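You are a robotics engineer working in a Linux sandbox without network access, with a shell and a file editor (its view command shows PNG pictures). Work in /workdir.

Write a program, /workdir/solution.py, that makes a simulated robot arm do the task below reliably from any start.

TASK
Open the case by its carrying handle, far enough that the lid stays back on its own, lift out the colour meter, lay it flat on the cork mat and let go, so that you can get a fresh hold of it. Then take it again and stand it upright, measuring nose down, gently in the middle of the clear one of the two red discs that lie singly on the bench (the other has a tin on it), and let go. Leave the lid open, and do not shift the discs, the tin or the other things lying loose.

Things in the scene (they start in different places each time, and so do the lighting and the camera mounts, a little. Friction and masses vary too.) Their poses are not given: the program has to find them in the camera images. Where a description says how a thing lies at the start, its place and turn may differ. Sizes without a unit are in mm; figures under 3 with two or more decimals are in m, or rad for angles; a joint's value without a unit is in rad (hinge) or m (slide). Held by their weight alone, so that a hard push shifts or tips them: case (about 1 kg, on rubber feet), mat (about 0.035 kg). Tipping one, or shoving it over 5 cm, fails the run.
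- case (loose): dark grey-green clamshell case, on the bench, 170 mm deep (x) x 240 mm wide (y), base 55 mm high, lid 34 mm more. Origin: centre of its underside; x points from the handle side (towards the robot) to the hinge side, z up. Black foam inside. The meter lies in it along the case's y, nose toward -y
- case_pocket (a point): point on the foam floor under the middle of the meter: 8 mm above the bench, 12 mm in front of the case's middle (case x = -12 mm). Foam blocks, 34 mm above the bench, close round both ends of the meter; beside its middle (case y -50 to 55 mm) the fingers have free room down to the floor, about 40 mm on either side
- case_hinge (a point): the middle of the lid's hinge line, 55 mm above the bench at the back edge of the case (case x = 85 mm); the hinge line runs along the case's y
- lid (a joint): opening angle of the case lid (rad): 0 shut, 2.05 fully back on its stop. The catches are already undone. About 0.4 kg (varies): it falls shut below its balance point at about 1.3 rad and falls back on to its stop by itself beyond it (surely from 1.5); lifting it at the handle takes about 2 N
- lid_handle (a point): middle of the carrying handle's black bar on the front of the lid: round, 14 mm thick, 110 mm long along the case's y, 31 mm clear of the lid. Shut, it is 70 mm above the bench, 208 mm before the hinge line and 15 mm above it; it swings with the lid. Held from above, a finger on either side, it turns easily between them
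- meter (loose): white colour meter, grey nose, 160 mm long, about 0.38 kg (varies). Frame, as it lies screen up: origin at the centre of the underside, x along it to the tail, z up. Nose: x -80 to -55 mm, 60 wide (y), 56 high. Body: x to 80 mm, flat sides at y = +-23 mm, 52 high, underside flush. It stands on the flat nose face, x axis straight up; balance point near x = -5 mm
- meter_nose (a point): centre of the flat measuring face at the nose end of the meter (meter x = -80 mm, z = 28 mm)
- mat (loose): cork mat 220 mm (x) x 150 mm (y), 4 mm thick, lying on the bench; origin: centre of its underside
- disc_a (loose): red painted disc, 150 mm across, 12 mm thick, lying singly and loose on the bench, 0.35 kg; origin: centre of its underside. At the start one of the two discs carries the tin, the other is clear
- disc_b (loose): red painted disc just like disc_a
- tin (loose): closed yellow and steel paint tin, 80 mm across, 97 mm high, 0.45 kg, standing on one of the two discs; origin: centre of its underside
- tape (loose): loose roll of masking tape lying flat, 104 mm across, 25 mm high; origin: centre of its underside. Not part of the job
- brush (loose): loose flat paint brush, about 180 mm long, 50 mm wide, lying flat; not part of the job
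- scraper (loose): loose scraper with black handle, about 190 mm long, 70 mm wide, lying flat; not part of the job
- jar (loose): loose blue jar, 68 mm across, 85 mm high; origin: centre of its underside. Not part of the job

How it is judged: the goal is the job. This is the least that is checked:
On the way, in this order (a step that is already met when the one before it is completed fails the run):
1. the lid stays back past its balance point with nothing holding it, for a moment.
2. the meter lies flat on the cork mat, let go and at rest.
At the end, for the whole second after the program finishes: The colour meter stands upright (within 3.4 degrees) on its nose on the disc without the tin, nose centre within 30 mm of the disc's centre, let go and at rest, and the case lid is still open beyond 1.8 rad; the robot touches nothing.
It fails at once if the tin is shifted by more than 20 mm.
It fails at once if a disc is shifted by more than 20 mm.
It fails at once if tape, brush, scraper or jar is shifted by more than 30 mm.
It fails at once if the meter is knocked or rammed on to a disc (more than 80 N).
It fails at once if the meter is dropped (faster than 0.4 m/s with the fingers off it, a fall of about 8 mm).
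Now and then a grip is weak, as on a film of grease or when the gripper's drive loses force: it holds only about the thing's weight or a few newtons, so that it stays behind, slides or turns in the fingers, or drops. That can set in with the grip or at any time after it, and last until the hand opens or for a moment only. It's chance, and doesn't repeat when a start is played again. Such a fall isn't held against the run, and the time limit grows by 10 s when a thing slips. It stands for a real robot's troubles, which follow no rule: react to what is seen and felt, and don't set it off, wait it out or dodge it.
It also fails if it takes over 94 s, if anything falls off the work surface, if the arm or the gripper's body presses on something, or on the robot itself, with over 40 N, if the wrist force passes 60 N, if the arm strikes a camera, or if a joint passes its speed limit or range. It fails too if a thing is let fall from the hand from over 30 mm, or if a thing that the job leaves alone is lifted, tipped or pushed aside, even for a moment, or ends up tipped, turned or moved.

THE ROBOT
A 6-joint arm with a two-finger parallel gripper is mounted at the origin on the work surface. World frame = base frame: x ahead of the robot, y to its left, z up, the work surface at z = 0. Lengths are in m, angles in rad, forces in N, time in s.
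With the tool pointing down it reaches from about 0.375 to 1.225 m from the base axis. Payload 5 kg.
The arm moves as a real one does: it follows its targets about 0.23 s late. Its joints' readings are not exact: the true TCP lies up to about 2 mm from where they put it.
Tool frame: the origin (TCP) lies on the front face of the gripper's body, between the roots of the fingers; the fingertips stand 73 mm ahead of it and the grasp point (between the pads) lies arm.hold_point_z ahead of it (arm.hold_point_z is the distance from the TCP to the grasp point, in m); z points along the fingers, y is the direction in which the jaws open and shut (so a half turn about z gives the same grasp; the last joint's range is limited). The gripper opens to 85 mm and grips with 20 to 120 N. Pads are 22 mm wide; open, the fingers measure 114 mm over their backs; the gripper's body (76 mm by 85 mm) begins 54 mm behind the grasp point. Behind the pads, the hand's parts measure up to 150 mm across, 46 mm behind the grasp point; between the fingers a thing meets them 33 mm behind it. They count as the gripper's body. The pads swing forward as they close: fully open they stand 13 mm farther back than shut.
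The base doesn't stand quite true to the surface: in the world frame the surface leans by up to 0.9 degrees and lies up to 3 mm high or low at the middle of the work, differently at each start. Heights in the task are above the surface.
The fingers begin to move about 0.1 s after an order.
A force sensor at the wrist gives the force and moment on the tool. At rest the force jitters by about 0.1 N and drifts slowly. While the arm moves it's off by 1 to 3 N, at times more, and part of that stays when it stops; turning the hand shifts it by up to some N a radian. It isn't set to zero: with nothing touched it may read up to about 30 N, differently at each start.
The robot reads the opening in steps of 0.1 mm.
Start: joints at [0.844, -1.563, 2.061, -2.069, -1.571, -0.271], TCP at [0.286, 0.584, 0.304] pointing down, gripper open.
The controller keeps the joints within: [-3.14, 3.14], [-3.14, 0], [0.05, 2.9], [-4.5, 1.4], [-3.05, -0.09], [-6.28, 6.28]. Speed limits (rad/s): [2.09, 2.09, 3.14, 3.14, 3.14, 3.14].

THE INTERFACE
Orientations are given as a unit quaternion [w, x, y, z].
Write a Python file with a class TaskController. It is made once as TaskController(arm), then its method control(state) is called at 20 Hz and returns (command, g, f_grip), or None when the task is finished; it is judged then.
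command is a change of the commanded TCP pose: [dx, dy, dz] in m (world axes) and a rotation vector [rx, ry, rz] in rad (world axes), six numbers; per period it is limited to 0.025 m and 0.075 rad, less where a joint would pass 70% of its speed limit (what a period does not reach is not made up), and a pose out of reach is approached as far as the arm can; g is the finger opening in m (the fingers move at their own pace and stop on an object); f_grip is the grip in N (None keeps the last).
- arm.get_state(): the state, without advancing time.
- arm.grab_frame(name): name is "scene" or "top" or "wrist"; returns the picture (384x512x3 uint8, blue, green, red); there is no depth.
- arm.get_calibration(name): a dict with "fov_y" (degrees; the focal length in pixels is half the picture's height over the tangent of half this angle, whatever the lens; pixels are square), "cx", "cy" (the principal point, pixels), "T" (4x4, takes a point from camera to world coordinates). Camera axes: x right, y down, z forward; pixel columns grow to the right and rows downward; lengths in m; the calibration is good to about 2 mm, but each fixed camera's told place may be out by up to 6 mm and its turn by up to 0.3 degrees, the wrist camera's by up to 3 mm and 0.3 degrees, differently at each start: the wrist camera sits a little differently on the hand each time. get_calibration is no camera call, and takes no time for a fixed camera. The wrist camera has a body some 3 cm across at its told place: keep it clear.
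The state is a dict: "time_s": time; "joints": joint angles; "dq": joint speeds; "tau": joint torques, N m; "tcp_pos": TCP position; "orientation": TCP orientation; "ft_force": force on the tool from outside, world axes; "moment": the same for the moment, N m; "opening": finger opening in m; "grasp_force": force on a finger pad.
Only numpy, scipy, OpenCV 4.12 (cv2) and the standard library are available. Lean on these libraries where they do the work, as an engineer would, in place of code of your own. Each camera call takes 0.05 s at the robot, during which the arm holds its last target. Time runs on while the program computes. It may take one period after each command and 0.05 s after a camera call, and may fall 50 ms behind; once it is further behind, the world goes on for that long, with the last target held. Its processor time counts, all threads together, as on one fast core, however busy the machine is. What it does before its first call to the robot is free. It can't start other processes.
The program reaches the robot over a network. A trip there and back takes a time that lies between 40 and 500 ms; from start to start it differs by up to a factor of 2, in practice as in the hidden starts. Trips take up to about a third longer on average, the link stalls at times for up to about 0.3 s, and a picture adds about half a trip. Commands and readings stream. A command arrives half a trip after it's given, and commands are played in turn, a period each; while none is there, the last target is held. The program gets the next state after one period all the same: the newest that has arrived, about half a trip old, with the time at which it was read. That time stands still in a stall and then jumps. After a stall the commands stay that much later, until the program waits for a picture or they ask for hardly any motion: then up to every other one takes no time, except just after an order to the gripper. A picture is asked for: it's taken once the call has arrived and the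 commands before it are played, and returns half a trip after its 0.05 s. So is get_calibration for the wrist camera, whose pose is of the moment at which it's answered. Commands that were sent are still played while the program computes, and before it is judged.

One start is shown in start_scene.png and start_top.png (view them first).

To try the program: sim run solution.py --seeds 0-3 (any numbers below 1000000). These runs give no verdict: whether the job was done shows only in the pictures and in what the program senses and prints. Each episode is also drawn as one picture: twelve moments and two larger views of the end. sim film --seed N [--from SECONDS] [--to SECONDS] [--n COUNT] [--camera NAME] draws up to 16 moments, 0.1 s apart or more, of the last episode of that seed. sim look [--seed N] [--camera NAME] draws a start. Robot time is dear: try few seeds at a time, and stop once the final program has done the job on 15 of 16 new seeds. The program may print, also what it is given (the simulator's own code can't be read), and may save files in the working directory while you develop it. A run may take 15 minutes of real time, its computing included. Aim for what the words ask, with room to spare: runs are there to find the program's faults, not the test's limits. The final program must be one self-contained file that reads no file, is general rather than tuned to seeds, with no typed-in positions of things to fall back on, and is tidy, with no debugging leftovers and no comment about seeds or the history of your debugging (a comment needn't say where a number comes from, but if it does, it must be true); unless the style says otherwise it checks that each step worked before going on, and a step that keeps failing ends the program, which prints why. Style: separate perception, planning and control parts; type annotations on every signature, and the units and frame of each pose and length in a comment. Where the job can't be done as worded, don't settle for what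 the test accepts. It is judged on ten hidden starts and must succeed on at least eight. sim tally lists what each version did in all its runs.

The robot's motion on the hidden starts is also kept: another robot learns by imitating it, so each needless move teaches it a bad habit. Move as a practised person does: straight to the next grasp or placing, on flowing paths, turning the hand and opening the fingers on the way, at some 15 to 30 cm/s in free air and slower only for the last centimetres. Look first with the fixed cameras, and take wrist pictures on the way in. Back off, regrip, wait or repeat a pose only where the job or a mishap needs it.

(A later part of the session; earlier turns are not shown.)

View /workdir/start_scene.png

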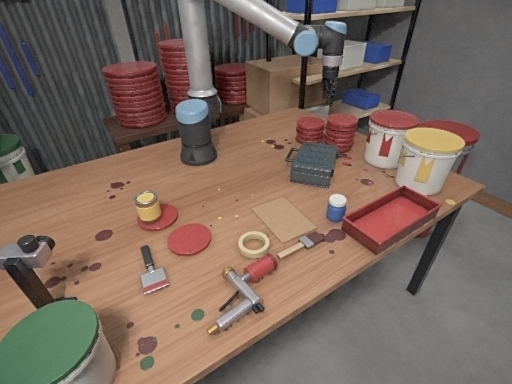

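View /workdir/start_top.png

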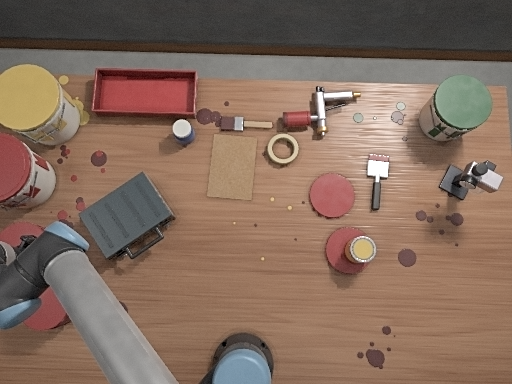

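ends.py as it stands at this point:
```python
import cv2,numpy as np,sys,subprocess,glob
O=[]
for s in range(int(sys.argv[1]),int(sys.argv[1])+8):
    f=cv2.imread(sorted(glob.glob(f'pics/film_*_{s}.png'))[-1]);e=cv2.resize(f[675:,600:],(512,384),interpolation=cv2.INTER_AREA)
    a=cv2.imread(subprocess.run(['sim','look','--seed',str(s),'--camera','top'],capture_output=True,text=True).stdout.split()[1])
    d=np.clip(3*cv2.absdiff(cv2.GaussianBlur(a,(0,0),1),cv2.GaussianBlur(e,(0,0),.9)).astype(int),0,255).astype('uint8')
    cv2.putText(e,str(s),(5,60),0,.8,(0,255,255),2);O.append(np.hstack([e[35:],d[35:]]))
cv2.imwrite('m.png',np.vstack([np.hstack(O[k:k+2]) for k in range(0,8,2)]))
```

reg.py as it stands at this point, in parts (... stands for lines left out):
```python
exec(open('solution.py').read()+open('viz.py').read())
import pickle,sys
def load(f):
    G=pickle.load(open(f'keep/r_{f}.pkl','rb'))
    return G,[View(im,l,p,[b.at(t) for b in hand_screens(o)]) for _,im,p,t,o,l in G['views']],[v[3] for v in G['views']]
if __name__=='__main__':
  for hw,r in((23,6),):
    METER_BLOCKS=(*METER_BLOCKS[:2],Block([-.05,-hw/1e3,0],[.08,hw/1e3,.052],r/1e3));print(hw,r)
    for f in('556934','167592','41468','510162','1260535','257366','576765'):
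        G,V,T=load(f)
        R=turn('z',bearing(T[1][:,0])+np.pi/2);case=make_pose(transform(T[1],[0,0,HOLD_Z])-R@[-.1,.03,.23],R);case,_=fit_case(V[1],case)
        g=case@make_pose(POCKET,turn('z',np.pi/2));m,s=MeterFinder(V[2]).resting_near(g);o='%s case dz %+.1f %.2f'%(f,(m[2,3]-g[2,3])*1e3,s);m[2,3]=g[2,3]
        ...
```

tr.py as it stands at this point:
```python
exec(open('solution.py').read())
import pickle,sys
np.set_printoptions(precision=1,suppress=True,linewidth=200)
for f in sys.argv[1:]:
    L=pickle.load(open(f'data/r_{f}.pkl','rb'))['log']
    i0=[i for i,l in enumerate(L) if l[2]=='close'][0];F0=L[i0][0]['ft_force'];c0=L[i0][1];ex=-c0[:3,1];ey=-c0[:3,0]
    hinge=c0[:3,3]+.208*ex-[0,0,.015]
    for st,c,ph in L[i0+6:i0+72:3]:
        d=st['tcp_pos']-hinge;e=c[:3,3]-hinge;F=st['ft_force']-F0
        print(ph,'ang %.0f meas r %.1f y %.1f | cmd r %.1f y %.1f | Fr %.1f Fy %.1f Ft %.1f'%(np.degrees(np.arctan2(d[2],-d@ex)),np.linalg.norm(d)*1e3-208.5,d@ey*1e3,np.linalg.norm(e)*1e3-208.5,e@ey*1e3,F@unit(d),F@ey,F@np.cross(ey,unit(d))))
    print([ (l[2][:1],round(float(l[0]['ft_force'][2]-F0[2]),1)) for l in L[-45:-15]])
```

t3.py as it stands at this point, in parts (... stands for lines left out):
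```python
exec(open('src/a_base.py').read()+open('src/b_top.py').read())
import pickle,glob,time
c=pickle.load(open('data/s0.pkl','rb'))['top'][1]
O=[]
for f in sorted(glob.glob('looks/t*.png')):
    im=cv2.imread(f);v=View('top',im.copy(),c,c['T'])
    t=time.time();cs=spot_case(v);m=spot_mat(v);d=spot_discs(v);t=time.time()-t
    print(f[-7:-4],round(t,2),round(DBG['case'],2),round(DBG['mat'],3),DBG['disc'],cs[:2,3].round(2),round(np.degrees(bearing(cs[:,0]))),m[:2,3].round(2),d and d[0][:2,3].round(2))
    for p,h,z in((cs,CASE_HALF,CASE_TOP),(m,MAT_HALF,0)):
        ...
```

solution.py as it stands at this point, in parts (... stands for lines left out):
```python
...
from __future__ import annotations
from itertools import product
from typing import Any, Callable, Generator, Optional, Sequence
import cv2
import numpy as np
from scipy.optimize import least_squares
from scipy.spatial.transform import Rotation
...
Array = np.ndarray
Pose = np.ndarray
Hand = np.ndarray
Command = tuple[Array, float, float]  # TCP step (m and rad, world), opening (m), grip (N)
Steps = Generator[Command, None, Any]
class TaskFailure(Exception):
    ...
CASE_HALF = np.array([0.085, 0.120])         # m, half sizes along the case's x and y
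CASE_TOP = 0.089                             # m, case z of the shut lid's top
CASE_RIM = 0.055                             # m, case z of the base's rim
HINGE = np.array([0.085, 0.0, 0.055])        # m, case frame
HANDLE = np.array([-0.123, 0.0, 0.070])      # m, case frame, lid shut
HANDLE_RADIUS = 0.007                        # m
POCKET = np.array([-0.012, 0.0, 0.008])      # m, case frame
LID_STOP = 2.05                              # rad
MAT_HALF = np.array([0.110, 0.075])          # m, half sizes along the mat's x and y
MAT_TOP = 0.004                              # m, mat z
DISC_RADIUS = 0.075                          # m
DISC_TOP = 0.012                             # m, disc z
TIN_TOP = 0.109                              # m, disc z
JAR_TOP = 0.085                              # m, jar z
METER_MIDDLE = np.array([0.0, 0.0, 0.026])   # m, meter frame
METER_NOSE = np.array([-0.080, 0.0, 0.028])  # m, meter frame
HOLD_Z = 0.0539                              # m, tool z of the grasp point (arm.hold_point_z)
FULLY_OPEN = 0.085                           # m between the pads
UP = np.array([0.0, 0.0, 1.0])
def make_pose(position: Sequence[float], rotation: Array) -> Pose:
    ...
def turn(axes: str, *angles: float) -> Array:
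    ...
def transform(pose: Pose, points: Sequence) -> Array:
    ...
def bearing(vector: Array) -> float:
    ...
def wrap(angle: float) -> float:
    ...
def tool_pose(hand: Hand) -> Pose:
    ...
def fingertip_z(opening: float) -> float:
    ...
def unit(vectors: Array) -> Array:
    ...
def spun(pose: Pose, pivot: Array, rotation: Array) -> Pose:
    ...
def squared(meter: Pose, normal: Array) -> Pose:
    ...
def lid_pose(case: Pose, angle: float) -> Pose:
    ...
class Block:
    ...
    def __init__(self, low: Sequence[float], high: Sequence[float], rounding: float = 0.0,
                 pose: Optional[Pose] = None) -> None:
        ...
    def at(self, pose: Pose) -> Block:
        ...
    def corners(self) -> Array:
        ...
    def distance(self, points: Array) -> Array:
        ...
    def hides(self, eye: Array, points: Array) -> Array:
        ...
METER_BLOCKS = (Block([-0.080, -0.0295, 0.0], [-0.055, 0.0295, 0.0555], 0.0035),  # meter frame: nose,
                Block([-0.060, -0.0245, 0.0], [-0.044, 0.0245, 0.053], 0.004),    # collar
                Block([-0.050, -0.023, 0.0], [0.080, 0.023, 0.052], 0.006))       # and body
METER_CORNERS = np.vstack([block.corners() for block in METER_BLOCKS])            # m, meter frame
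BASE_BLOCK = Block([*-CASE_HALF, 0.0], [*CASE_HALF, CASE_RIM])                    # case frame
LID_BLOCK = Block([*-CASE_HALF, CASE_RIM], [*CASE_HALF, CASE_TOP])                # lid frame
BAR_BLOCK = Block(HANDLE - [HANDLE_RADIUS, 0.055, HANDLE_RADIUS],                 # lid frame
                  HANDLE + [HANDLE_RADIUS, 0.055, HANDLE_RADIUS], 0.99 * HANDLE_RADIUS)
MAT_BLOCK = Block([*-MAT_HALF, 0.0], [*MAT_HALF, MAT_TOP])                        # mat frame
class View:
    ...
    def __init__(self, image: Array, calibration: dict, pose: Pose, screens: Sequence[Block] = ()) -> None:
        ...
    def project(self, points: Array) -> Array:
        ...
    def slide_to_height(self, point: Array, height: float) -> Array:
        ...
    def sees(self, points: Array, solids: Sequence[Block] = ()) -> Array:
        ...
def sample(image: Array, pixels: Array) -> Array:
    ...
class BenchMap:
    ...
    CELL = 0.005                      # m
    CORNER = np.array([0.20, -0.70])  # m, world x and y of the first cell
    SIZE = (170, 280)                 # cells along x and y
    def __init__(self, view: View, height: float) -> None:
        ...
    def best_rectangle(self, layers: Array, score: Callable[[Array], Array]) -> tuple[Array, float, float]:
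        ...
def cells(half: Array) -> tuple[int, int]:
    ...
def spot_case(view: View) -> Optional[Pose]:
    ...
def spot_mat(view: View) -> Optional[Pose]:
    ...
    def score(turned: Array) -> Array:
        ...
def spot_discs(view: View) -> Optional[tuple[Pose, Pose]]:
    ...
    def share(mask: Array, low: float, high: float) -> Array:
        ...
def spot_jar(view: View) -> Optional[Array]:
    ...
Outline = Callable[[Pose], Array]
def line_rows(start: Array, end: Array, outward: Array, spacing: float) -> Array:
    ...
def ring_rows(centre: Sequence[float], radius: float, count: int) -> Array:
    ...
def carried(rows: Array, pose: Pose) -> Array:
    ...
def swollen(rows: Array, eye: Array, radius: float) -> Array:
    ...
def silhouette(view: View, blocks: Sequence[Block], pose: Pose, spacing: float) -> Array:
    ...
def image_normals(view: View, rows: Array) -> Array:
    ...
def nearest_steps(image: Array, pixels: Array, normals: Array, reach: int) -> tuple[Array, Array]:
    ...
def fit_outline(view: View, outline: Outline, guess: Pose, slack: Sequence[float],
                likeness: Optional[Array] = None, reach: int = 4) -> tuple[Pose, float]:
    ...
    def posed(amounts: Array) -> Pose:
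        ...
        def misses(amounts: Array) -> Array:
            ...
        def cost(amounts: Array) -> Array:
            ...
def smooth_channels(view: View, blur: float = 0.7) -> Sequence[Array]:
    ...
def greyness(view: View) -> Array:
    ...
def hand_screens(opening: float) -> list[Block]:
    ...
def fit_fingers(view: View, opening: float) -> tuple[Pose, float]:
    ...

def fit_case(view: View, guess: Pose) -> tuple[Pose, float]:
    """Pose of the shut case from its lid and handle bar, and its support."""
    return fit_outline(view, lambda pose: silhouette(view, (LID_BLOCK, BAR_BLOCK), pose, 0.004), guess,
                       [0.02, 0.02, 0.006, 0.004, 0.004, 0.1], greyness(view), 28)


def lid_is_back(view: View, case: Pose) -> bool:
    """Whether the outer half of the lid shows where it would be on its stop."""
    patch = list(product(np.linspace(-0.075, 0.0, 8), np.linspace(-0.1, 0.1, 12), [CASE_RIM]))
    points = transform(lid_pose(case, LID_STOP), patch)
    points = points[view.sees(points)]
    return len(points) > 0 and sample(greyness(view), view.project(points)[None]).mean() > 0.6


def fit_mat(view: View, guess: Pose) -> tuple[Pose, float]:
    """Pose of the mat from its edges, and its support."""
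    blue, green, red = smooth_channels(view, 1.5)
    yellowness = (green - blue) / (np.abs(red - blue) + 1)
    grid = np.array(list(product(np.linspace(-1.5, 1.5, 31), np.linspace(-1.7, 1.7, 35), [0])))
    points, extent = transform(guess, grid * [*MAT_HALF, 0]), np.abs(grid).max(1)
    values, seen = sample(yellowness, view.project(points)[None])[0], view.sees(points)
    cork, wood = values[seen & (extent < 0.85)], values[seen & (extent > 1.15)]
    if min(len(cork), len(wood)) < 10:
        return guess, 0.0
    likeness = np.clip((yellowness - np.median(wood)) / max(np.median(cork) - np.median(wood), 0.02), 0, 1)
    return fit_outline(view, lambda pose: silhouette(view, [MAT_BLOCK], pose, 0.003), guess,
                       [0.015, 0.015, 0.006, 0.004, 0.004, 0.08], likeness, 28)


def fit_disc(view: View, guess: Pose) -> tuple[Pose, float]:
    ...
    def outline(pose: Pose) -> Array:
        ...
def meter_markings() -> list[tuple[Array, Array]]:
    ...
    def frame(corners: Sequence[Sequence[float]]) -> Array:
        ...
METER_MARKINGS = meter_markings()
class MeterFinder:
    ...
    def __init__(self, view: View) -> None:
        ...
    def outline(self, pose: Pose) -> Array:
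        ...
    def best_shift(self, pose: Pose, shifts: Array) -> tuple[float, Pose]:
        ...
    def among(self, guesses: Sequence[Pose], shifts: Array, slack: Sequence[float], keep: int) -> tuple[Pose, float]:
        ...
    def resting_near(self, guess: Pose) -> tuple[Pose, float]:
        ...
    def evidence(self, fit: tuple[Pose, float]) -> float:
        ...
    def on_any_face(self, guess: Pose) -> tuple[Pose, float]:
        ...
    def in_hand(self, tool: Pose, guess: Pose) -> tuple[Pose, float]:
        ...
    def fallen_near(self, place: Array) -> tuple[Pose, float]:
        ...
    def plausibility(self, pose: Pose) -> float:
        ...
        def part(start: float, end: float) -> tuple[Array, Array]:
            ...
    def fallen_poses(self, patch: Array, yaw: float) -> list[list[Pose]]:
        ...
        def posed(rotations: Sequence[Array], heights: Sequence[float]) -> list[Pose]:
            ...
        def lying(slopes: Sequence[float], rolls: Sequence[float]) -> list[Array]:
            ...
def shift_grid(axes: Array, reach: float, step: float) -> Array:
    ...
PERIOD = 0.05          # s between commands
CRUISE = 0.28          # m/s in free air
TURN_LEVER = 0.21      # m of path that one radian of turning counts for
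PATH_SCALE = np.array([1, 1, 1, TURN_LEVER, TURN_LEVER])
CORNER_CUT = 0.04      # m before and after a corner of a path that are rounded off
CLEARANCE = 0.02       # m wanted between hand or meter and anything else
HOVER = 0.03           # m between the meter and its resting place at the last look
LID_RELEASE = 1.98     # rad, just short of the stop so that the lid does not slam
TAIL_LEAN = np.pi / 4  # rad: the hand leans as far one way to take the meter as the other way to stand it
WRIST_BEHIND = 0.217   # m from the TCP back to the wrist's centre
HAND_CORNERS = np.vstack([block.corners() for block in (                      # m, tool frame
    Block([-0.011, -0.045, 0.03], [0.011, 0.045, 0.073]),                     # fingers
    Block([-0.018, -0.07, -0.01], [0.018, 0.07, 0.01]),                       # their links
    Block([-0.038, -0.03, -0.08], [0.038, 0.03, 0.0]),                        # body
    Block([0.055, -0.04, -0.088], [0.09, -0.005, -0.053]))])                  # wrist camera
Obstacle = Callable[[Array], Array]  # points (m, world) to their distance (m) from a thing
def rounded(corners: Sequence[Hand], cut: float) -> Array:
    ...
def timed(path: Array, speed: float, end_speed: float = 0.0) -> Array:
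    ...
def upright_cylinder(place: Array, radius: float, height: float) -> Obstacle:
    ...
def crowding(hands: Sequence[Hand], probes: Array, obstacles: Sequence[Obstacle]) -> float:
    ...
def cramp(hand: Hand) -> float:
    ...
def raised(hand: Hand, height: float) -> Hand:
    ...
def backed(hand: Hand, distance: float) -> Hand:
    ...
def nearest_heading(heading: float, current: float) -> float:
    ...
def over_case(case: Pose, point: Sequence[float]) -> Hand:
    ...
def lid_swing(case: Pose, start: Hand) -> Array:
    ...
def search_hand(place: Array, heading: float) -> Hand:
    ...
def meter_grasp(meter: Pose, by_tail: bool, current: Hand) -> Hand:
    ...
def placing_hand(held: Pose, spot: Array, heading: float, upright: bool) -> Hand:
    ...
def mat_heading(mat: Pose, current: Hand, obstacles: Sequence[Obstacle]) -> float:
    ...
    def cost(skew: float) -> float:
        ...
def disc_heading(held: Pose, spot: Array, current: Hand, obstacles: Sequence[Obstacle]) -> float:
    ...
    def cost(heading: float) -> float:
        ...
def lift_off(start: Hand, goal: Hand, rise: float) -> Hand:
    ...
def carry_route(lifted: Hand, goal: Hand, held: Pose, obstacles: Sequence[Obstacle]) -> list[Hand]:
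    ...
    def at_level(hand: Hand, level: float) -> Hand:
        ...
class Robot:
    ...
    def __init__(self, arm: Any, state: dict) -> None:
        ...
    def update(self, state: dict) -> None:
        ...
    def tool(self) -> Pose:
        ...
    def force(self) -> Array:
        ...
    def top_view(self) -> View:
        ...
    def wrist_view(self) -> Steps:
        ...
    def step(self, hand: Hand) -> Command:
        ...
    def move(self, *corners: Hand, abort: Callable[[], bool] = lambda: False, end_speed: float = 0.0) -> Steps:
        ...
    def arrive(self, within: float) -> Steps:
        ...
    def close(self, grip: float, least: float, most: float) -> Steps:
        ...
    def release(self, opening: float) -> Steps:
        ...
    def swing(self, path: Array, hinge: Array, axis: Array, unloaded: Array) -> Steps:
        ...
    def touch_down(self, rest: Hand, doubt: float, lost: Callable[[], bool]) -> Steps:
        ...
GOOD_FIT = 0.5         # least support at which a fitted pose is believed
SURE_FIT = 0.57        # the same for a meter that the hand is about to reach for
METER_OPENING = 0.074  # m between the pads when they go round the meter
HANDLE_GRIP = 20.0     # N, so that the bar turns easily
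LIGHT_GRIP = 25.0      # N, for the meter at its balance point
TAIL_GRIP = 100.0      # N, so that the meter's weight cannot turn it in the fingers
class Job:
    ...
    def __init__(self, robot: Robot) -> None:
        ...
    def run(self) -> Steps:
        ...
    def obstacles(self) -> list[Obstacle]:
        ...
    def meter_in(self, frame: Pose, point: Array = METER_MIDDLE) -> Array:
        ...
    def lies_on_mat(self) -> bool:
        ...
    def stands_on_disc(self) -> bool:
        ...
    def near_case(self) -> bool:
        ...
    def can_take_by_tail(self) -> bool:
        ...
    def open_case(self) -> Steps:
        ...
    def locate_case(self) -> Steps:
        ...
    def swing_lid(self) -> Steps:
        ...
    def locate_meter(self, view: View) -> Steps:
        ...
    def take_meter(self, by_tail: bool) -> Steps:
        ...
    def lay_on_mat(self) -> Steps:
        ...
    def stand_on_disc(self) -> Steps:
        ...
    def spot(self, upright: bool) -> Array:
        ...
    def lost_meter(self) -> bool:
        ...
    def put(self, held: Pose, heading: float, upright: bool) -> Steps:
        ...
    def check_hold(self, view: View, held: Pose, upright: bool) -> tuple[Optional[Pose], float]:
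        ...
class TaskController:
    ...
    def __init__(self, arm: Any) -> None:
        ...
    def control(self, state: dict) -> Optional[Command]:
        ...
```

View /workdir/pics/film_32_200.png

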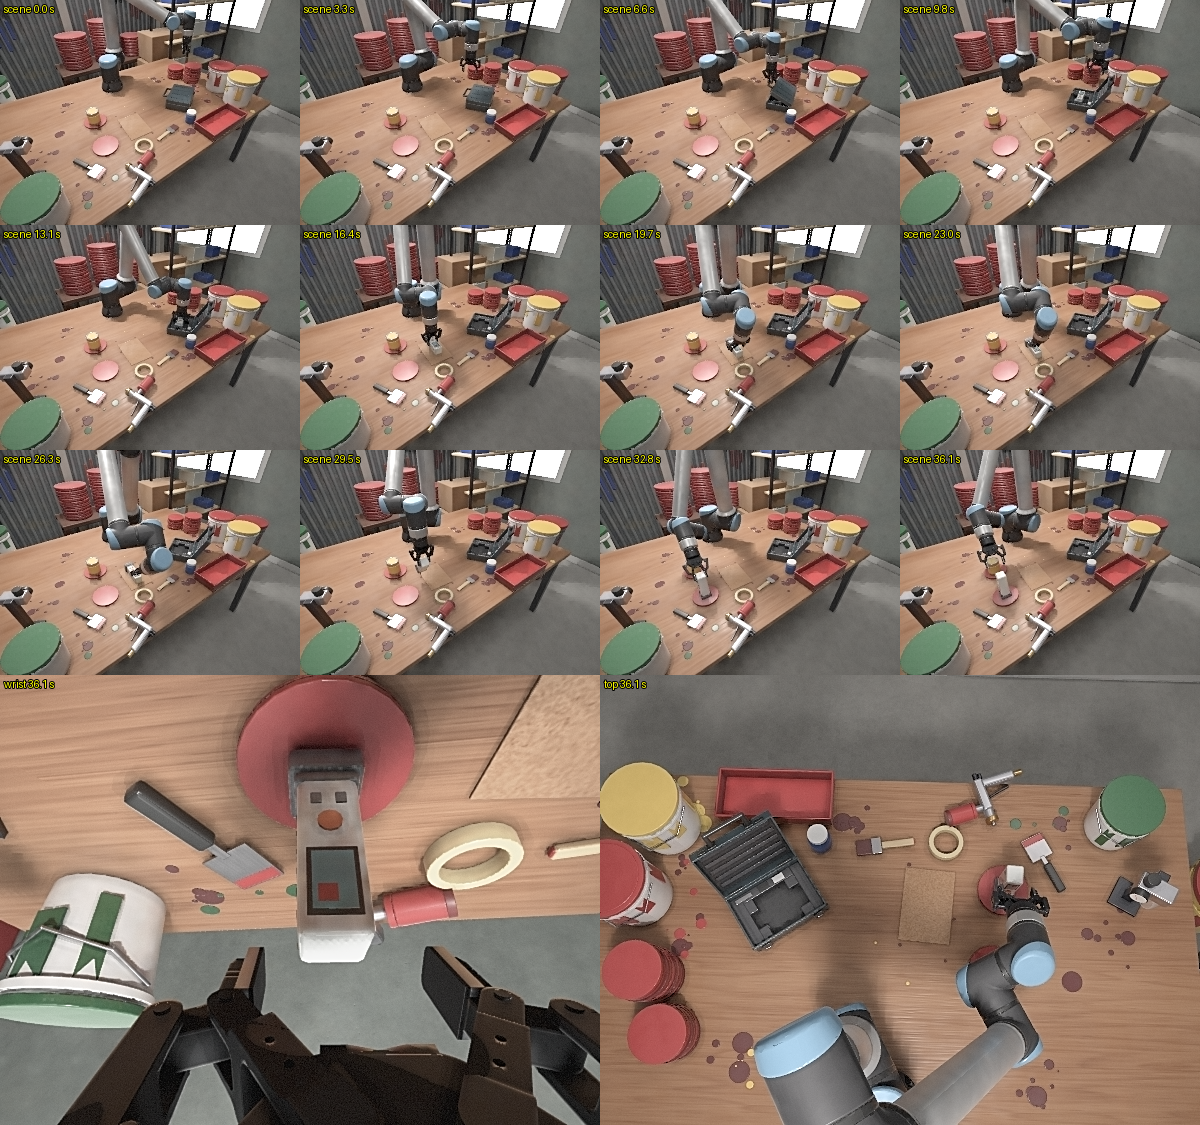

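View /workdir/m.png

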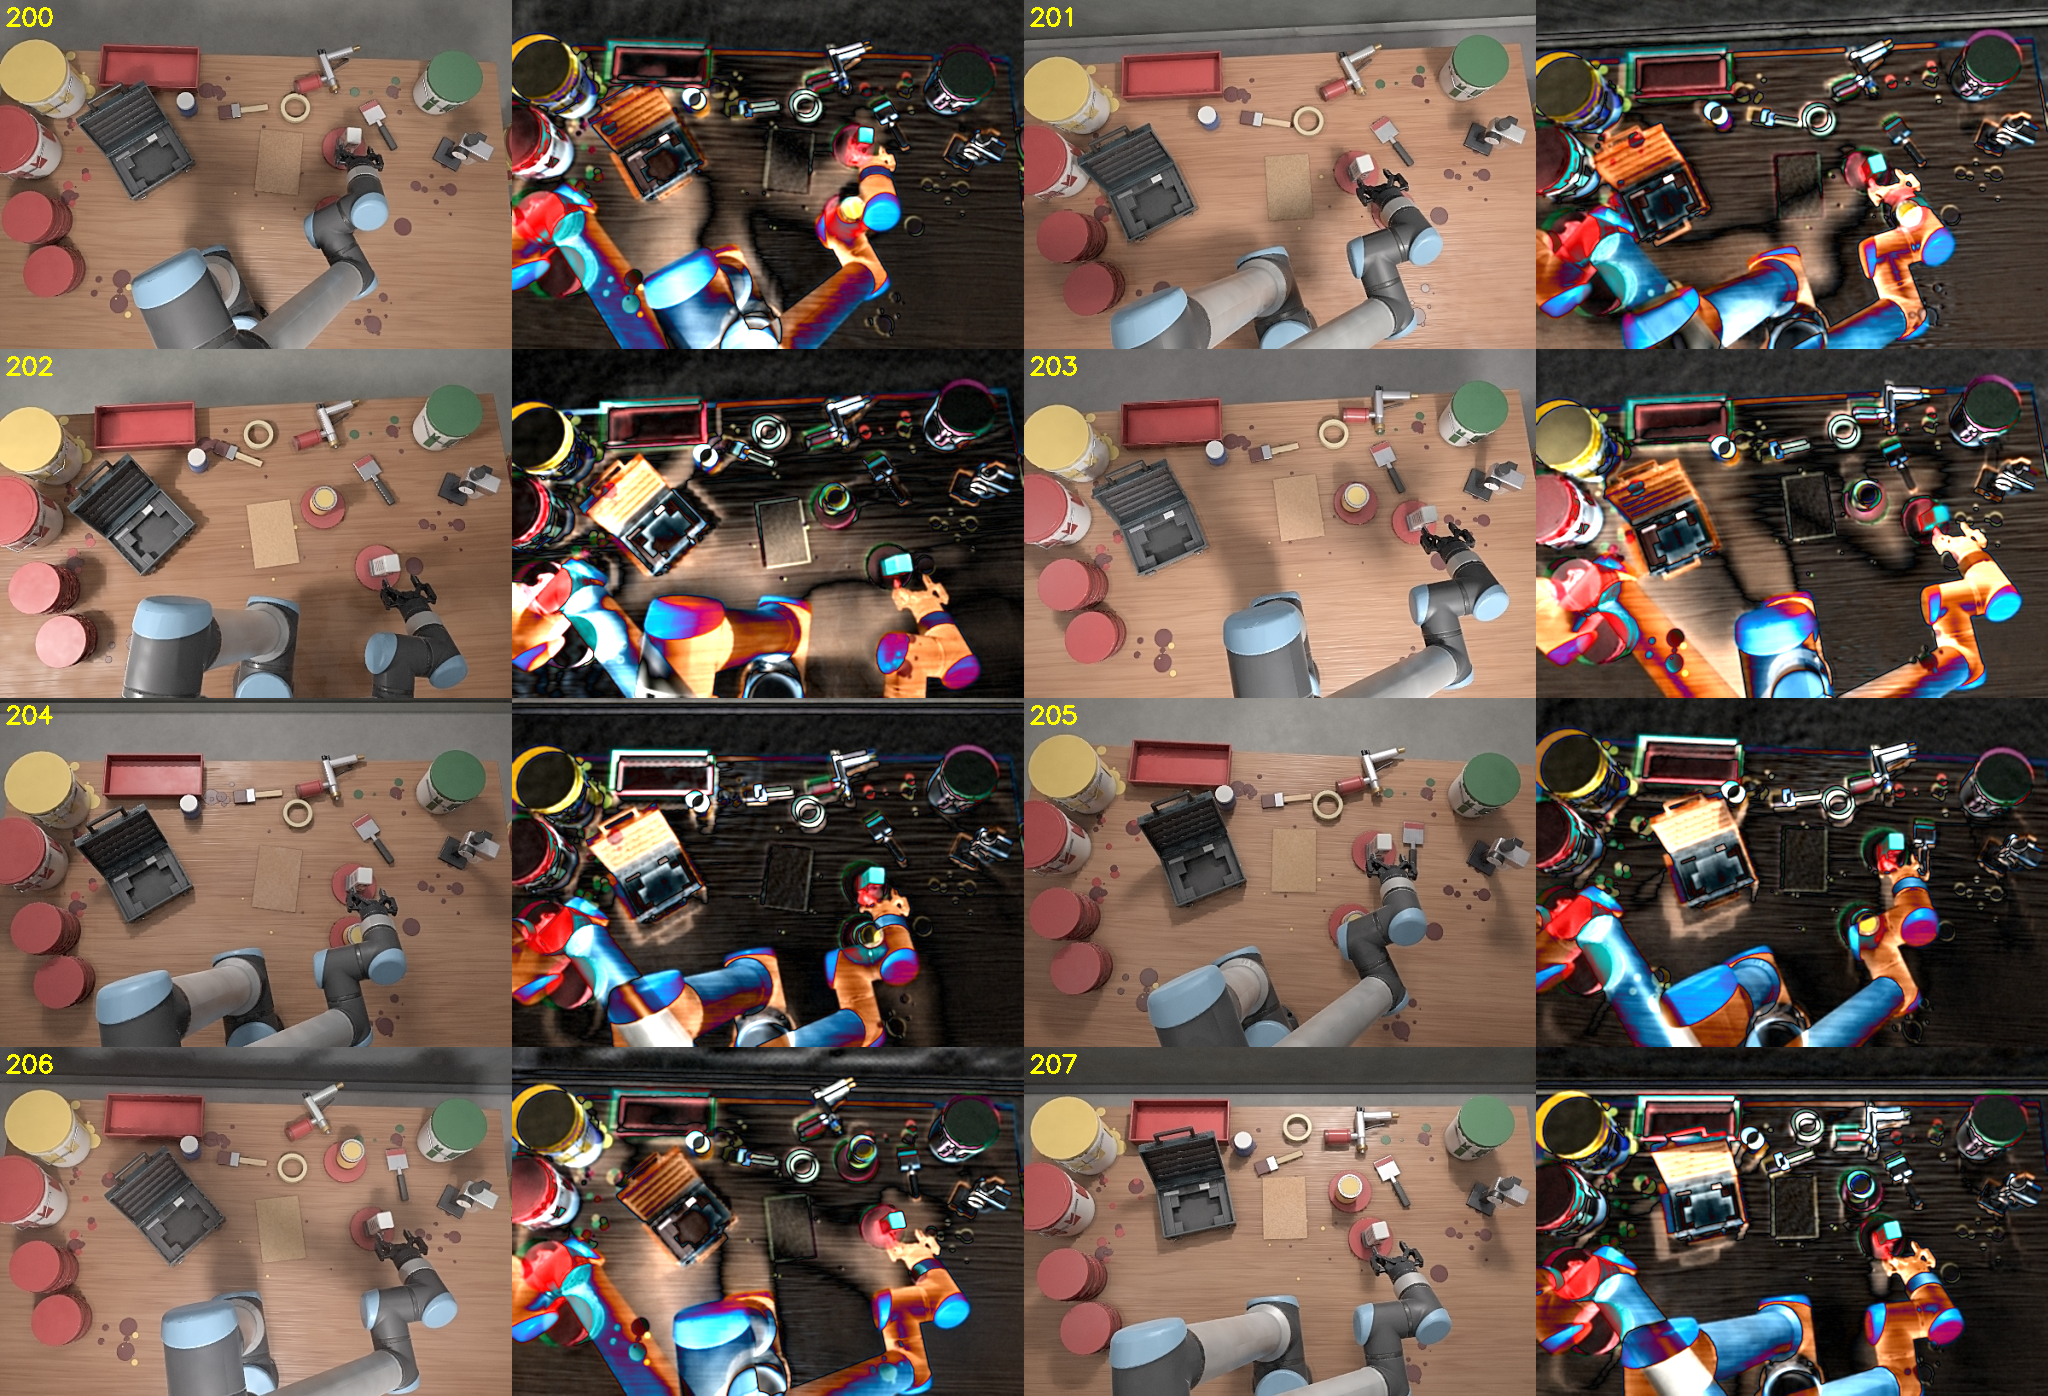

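```bash
cd /workdir; sim run solution.py --seeds 208-215 | grep -v drawn; cat > ends.py <<'E'
import cv2,numpy as np,glob
O=[];W=[]
for s in range(200,216):
    f=cv2.imread(sorted(glob.glob(f'pics/film_*_{s}.png'))[-1]);a,b=f[:225,:300],f[450:675,900:]
    d=np.clip(3*cv2.absdiff(a,b).astype(int)+a//4,0,255).astype('uint8')
    d=cv2.resize(d[65:200,50:260],(500,321),interpolation=2);cv2.putText(d,str(s),(5,25),0,.8,(0,255,255),2);O.append(d)
    w=cv2.resize(f[675:],(660,248),interpolation=3);cv2.putText(w,str(s),(5,40),0,.8,(0,255,255),2);W.append(w)
cv2.imwrite('m.png',np.vstack([np.hstack(O[k:k+4]) for k in range(0,16,4)]));W+=[W[0]*0]*2
cv2.imwrite('m2.png',np.vstack([np.hstack(W[k:k+3]) for k in range(0,18,3)]))
E
python3 ends.py
```

View /workdir/m.png

View /workdir/m2.png

```text
seed 208: ran (31.16 s, 0.6 s of it while the program computed)
  peaks (forces smoothed over 0.04 s; joint_speed as a share of its limit): {'wrist_N': 16.86, 'joint_speed': 0.43}
  printed:
    Done: the meter stands 3 mm from the clear disc's centre; the lid is open.
seed 209: ran (29.2 s, 0.51 s of it while the program computed)
  peaks (forces smoothed over 0.04 s; joint_speed as a share of its limit): {'wrist_N': 20.01, 'joint_speed': 0.4}
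  printed:
    Done: the meter stands 3 mm from the clear disc's centre; the lid is open.
seed 210: ran (29.49 s, 0.53 s of it while the program computed)
  peaks (forces smoothed over 0.04 s; joint_speed as a share of its limit): {'wrist_N': 27.74, 'joint_speed': 0.38}
  printed:
    Done: the meter stands 3 mm from the clear disc's centre; the lid is open.
seed 211: ran (29.64 s, 0.49 s of it while the program computed)
  peaks (forces smoothed over 0.04 s; joint_speed as a share of its limit): {'wrist_N': 17.53, 'joint_speed': 0.44}
  printed:
    Done: the meter stands 4 mm from the clear disc's centre; the lid is open.
seed 212: ran (29.43 s, 0.54 s of it while the program computed)
  peaks (forces smoothed over 0.04 s; joint_speed as a share of its limit): {'wrist_N': 12.93, 'joint_speed': 0.43}
  printed:
    Done: the meter stands 3 mm from the clear disc's centre; the lid is open.
seed 213: ran (29.84 s, 0.53 s of it while the program computed)
  peaks (forces smoothed over 0.04 s; joint_speed as a share of its limit): {'wrist_N': 20.49, 'joint_speed': 0.41}
  printed:
    Giving up: the meter stands on the disc, but the lid no longer looks open.
seed 214: ran (30.56 s, 0.62 s of it while the program computed)
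  peaks (forces smoothed over 0.04 s; joint_speed as a share of its limit): {'wrist_N': 17.41, 'joint_speed': 0.43}
  printed:
    Done: the meter stands 4 mm from the clear disc's centre; the lid is open.
seed 215: ran (29.32 s, 0.54 s of it while the program computed)
  peaks (forces smoothed over 0.04 s; joint_speed as a share of its limit): {'wrist_N': 15.3, 'joint_speed': 0.46}
  printed:
    Done: the meter stands 2 mm from the clear disc's centre; the lid is open.
8 run
```

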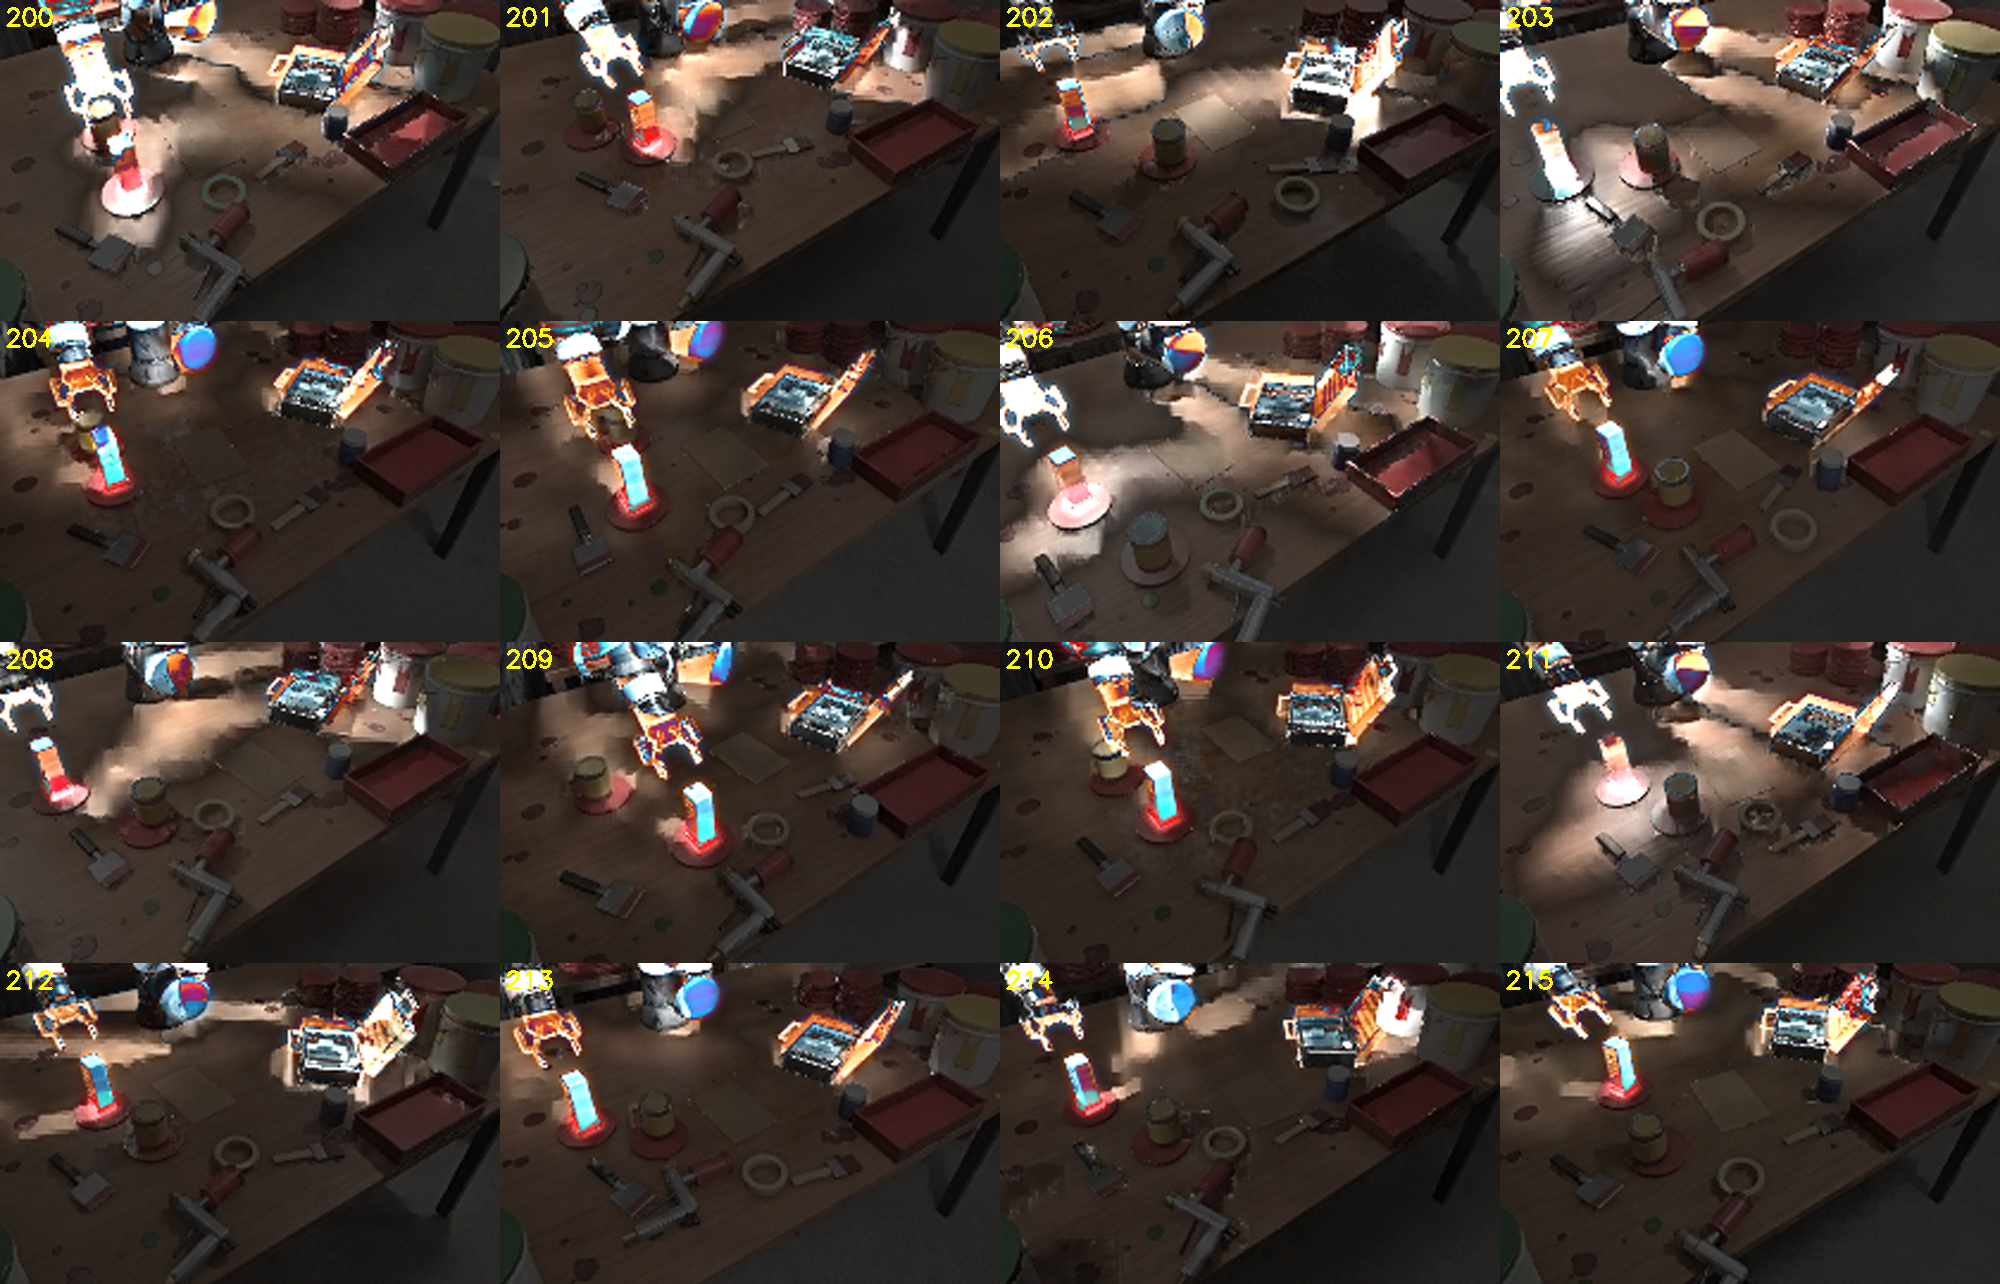

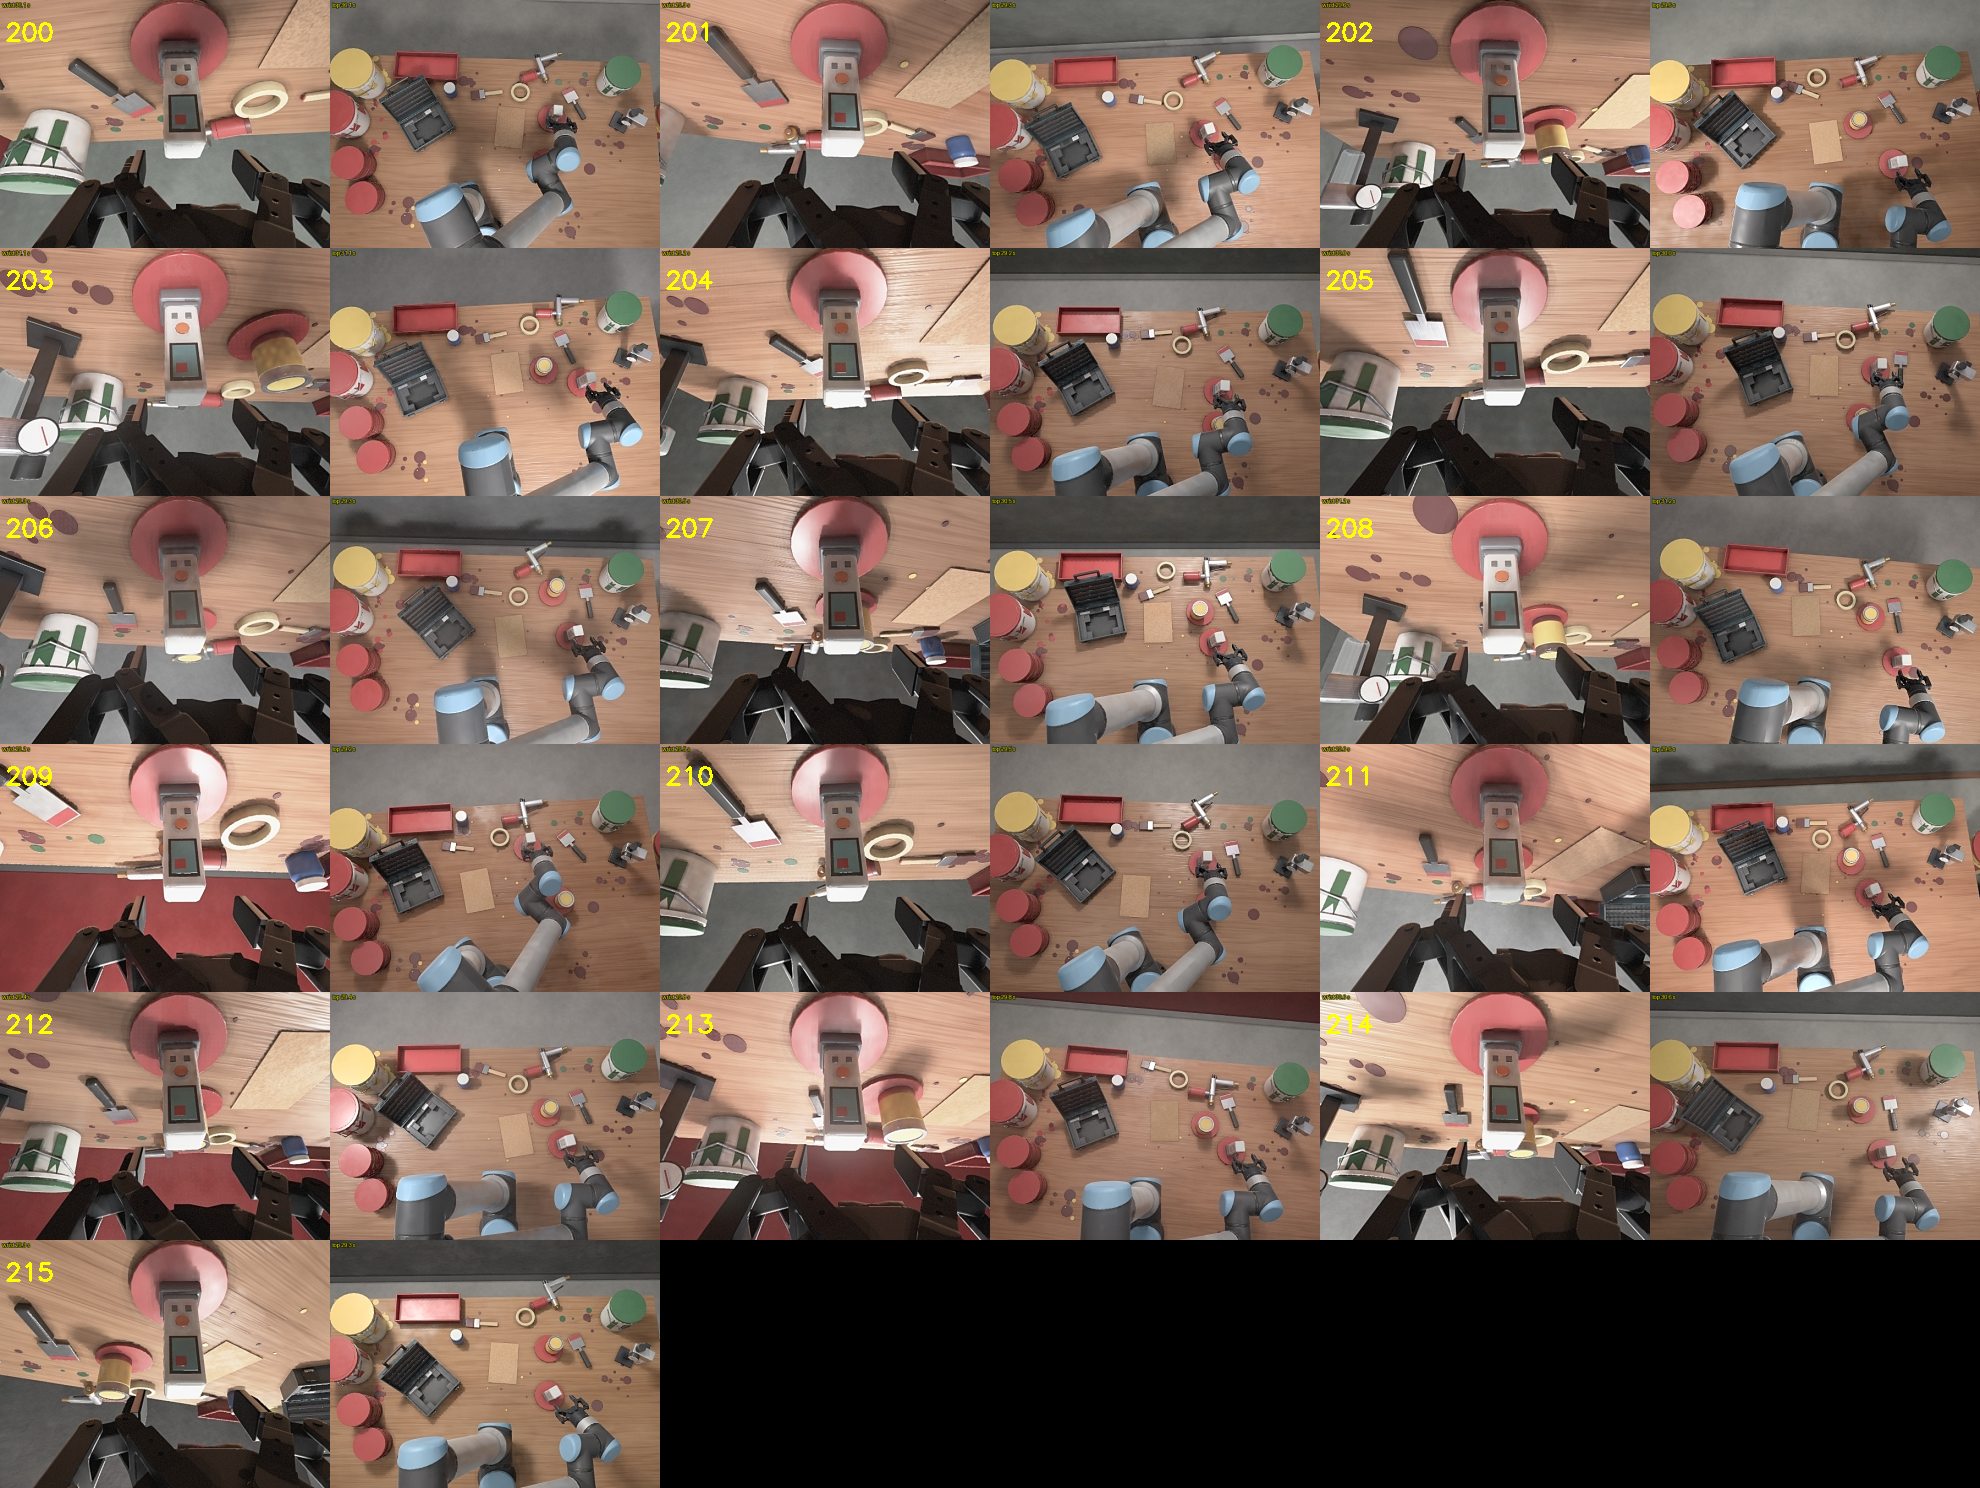

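```bash
cd /workdir; python3 - <<'E'
exec(open('ed.py').read())
rep('"""Whether the outer half of the lid shows where it would be on its stop."""','"""Whether the outer half of the lid, grey or in deep shade, shows where it would be on its stop."""')
rep("    return len(points) > 0 and sample(greyness(view), view.project(points)[None]).mean() > 0.6",'''    lid_like = np.maximum(greyness(view), smooth_channels(view)[2] < 65)
    return len(points) > 0 and bool(sample(lid_like, view.project(points)[None]).mean() > 0.6)''')
save()
E
cat > t11.py <<'E'
exec(open('reg.py').read().split("if __name__")[0])
import glob
src=open('solution.py').read();f=src[src.index('def lid_is_back'):src.index('def fit_mat')]
exec(f.replace('len(points) > 0 and bool(','round(float(').replace('.mean() > 0.6)','.mean()),2)'))
R=[]
for f in('556934','167592','41468','510162','1260535','257366','576765','inj8','inj9','inj10'):
    G,V,T=load(f);r=turn('z',bearing(T[1][:,0])+np.pi/2);case,_=fit_case(V[1],make_pose(transform(T[1],[0,0,HOLD_Z])-r@[-.1,.03,.23],r));R.append(lid_is_back(V[2],case))
print('open, wrist',R)
c=pickle.load(open('data/s0.pkl','rb'))['top'][1]
print('shut, top: max',max(lid_is_back(v,spot_case(v)) for v in(View(cv2.imread(f),c,c['T']) for f in glob.glob('looks/*'))))
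E
python3 t11.py && sim run solution.py --seeds 213 && sim run solution.py --seeds 216; grep -nE "seed|DBG|open\(|pickle" solution.py; sim tally
```

```text
open, wrist [1.0, 1.0, 1.0, 1.0, 1.0, 1.0, 1.0, 1.0, 1.0, 1.0]
shut, top: max 0.3
seed 213: ran (29.82 s, 0.6 s of it while the program computed)
  peaks (forces smoothed over 0.04 s; joint_speed as a share of its limit): {'wrist_N': 20.49, 'joint_speed': 0.41}
  printed:
    Done: the meter stands 2 mm from the clear disc's centre; the lid is open.
seed 213 drawn, picture: /workdir/pics/film_41_213.png
1 run
seed 216: ran (29.31 s, 0.63 s of it while the program computed)
  peaks (forces smoothed over 0.04 s; joint_speed as a share of its limit): {'wrist_N': 21.57, 'joint_speed': 0.42}
  printed:
    Done: the meter stands 4 mm from the clear disc's centre; the lid is open.
seed 216 drawn, picture: /workdir/pics/film_42_216.png
1 run
versions 1-5: 11 runs
version 6, dev.py: 4 runs, on seeds 2-5; peak wrist force 28 N, highest fall 0 mm, largest shift of a thing to be left alone 0 mm
version 7, dev.py: 1 runs, on seeds 6; peak wrist force 15 N, highest fall 0 mm, largest shift of a thing to be left alone 0 mm
version 8, dev.py: 1 runs, on seeds 6; peak wrist force 20 N, highest fall 21 mm, largest shift of a thing to be left alone 0 mm
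version 9, dev.py: 1 runs, on seeds 7; peak wrist force 29 N, highest fall 0 mm, largest shift of a thing to be left alone 0 mm
version 10, dev.py: 1 runs, on seeds 8; peak wrist force 20 N, highest fall 42 mm, largest shift of a thing to be left alone 10 mm
version 11, dev.py: 1 runs, on seeds 9; peak wrist force 62 N, highest fall 14 mm, largest shift of a thing to be left alone 0 mm
version 12, dev.py: 1 runs, on seeds 10; peak wrist force 61 N, highest fall 13 mm, largest shift of a thing to be left alone 12 mm
version 13, dev.py: 1 runs, on seeds 9; peak wrist force 80 N, highest fall 18 mm, largest shift of a thing to be left alone 0 mm
version 14, dev.py: 1 runs, on seeds 10; peak wrist force 16 N, highest fall 16 mm, largest shift of a thing to be left alone 12 mm
version 15, dev.py: 1 runs, on seeds 9; peak wrist force 14 N, highest fall 17 mm, largest shift of a thing to be left alone 0 mm
version 16, solution.py: 16 runs, on seeds 200-215; peak wrist force 28 N, highest fall 0 mm, largest shift of a thing to be left alone 0 mm
version 17, solution.py as it stands: 2 runs, on seeds 213,216; peak wrist force 22 N, highest fall 0 mm, largest shift of a thing to be left alone 0 mm
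```

View /workdir/pics/film_42_216.png

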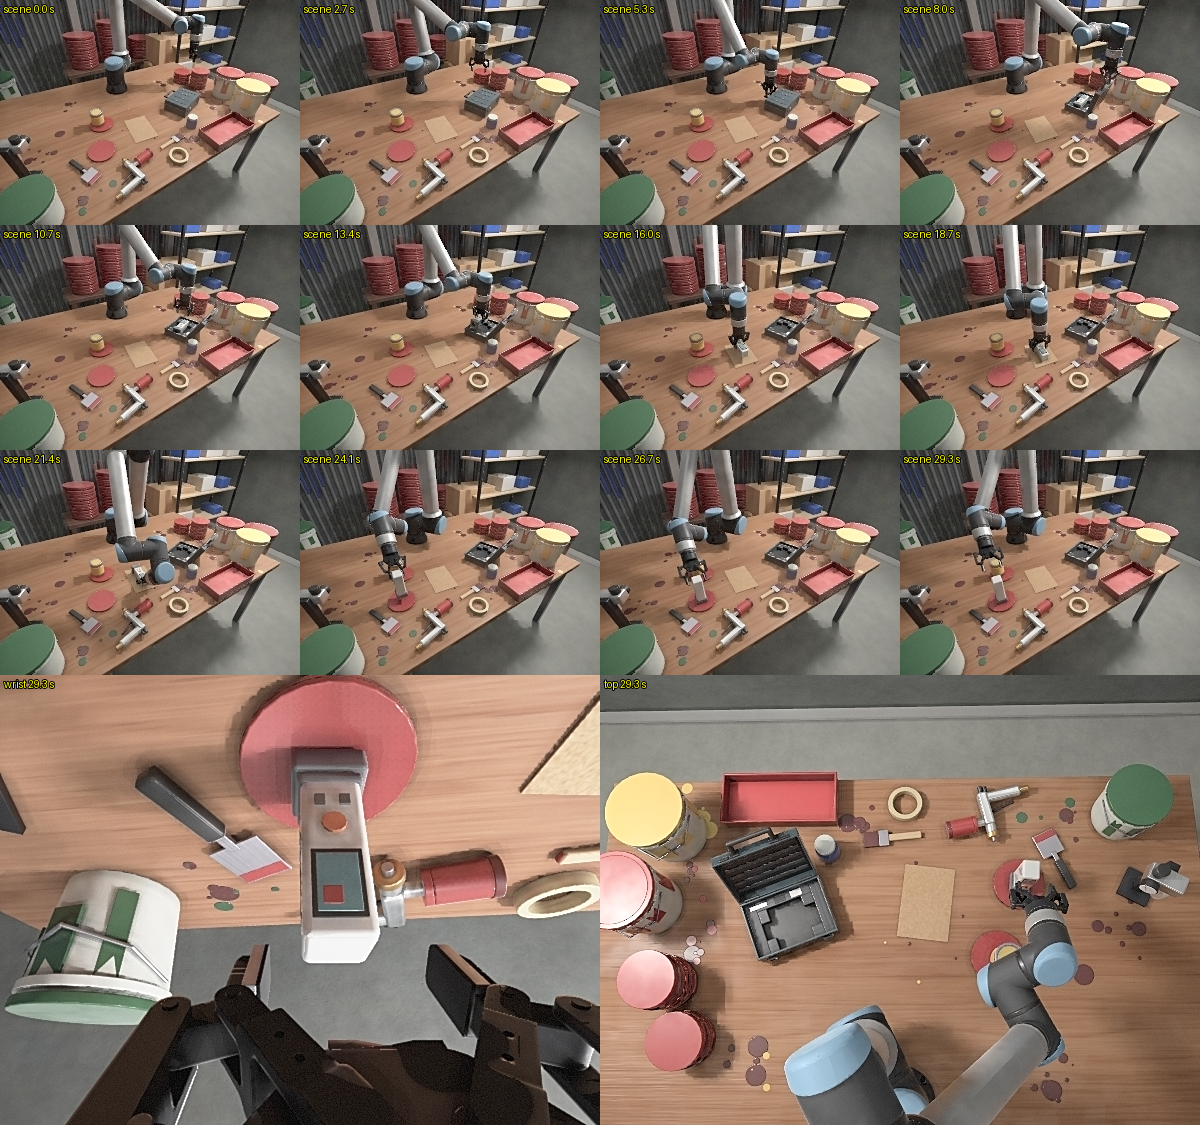

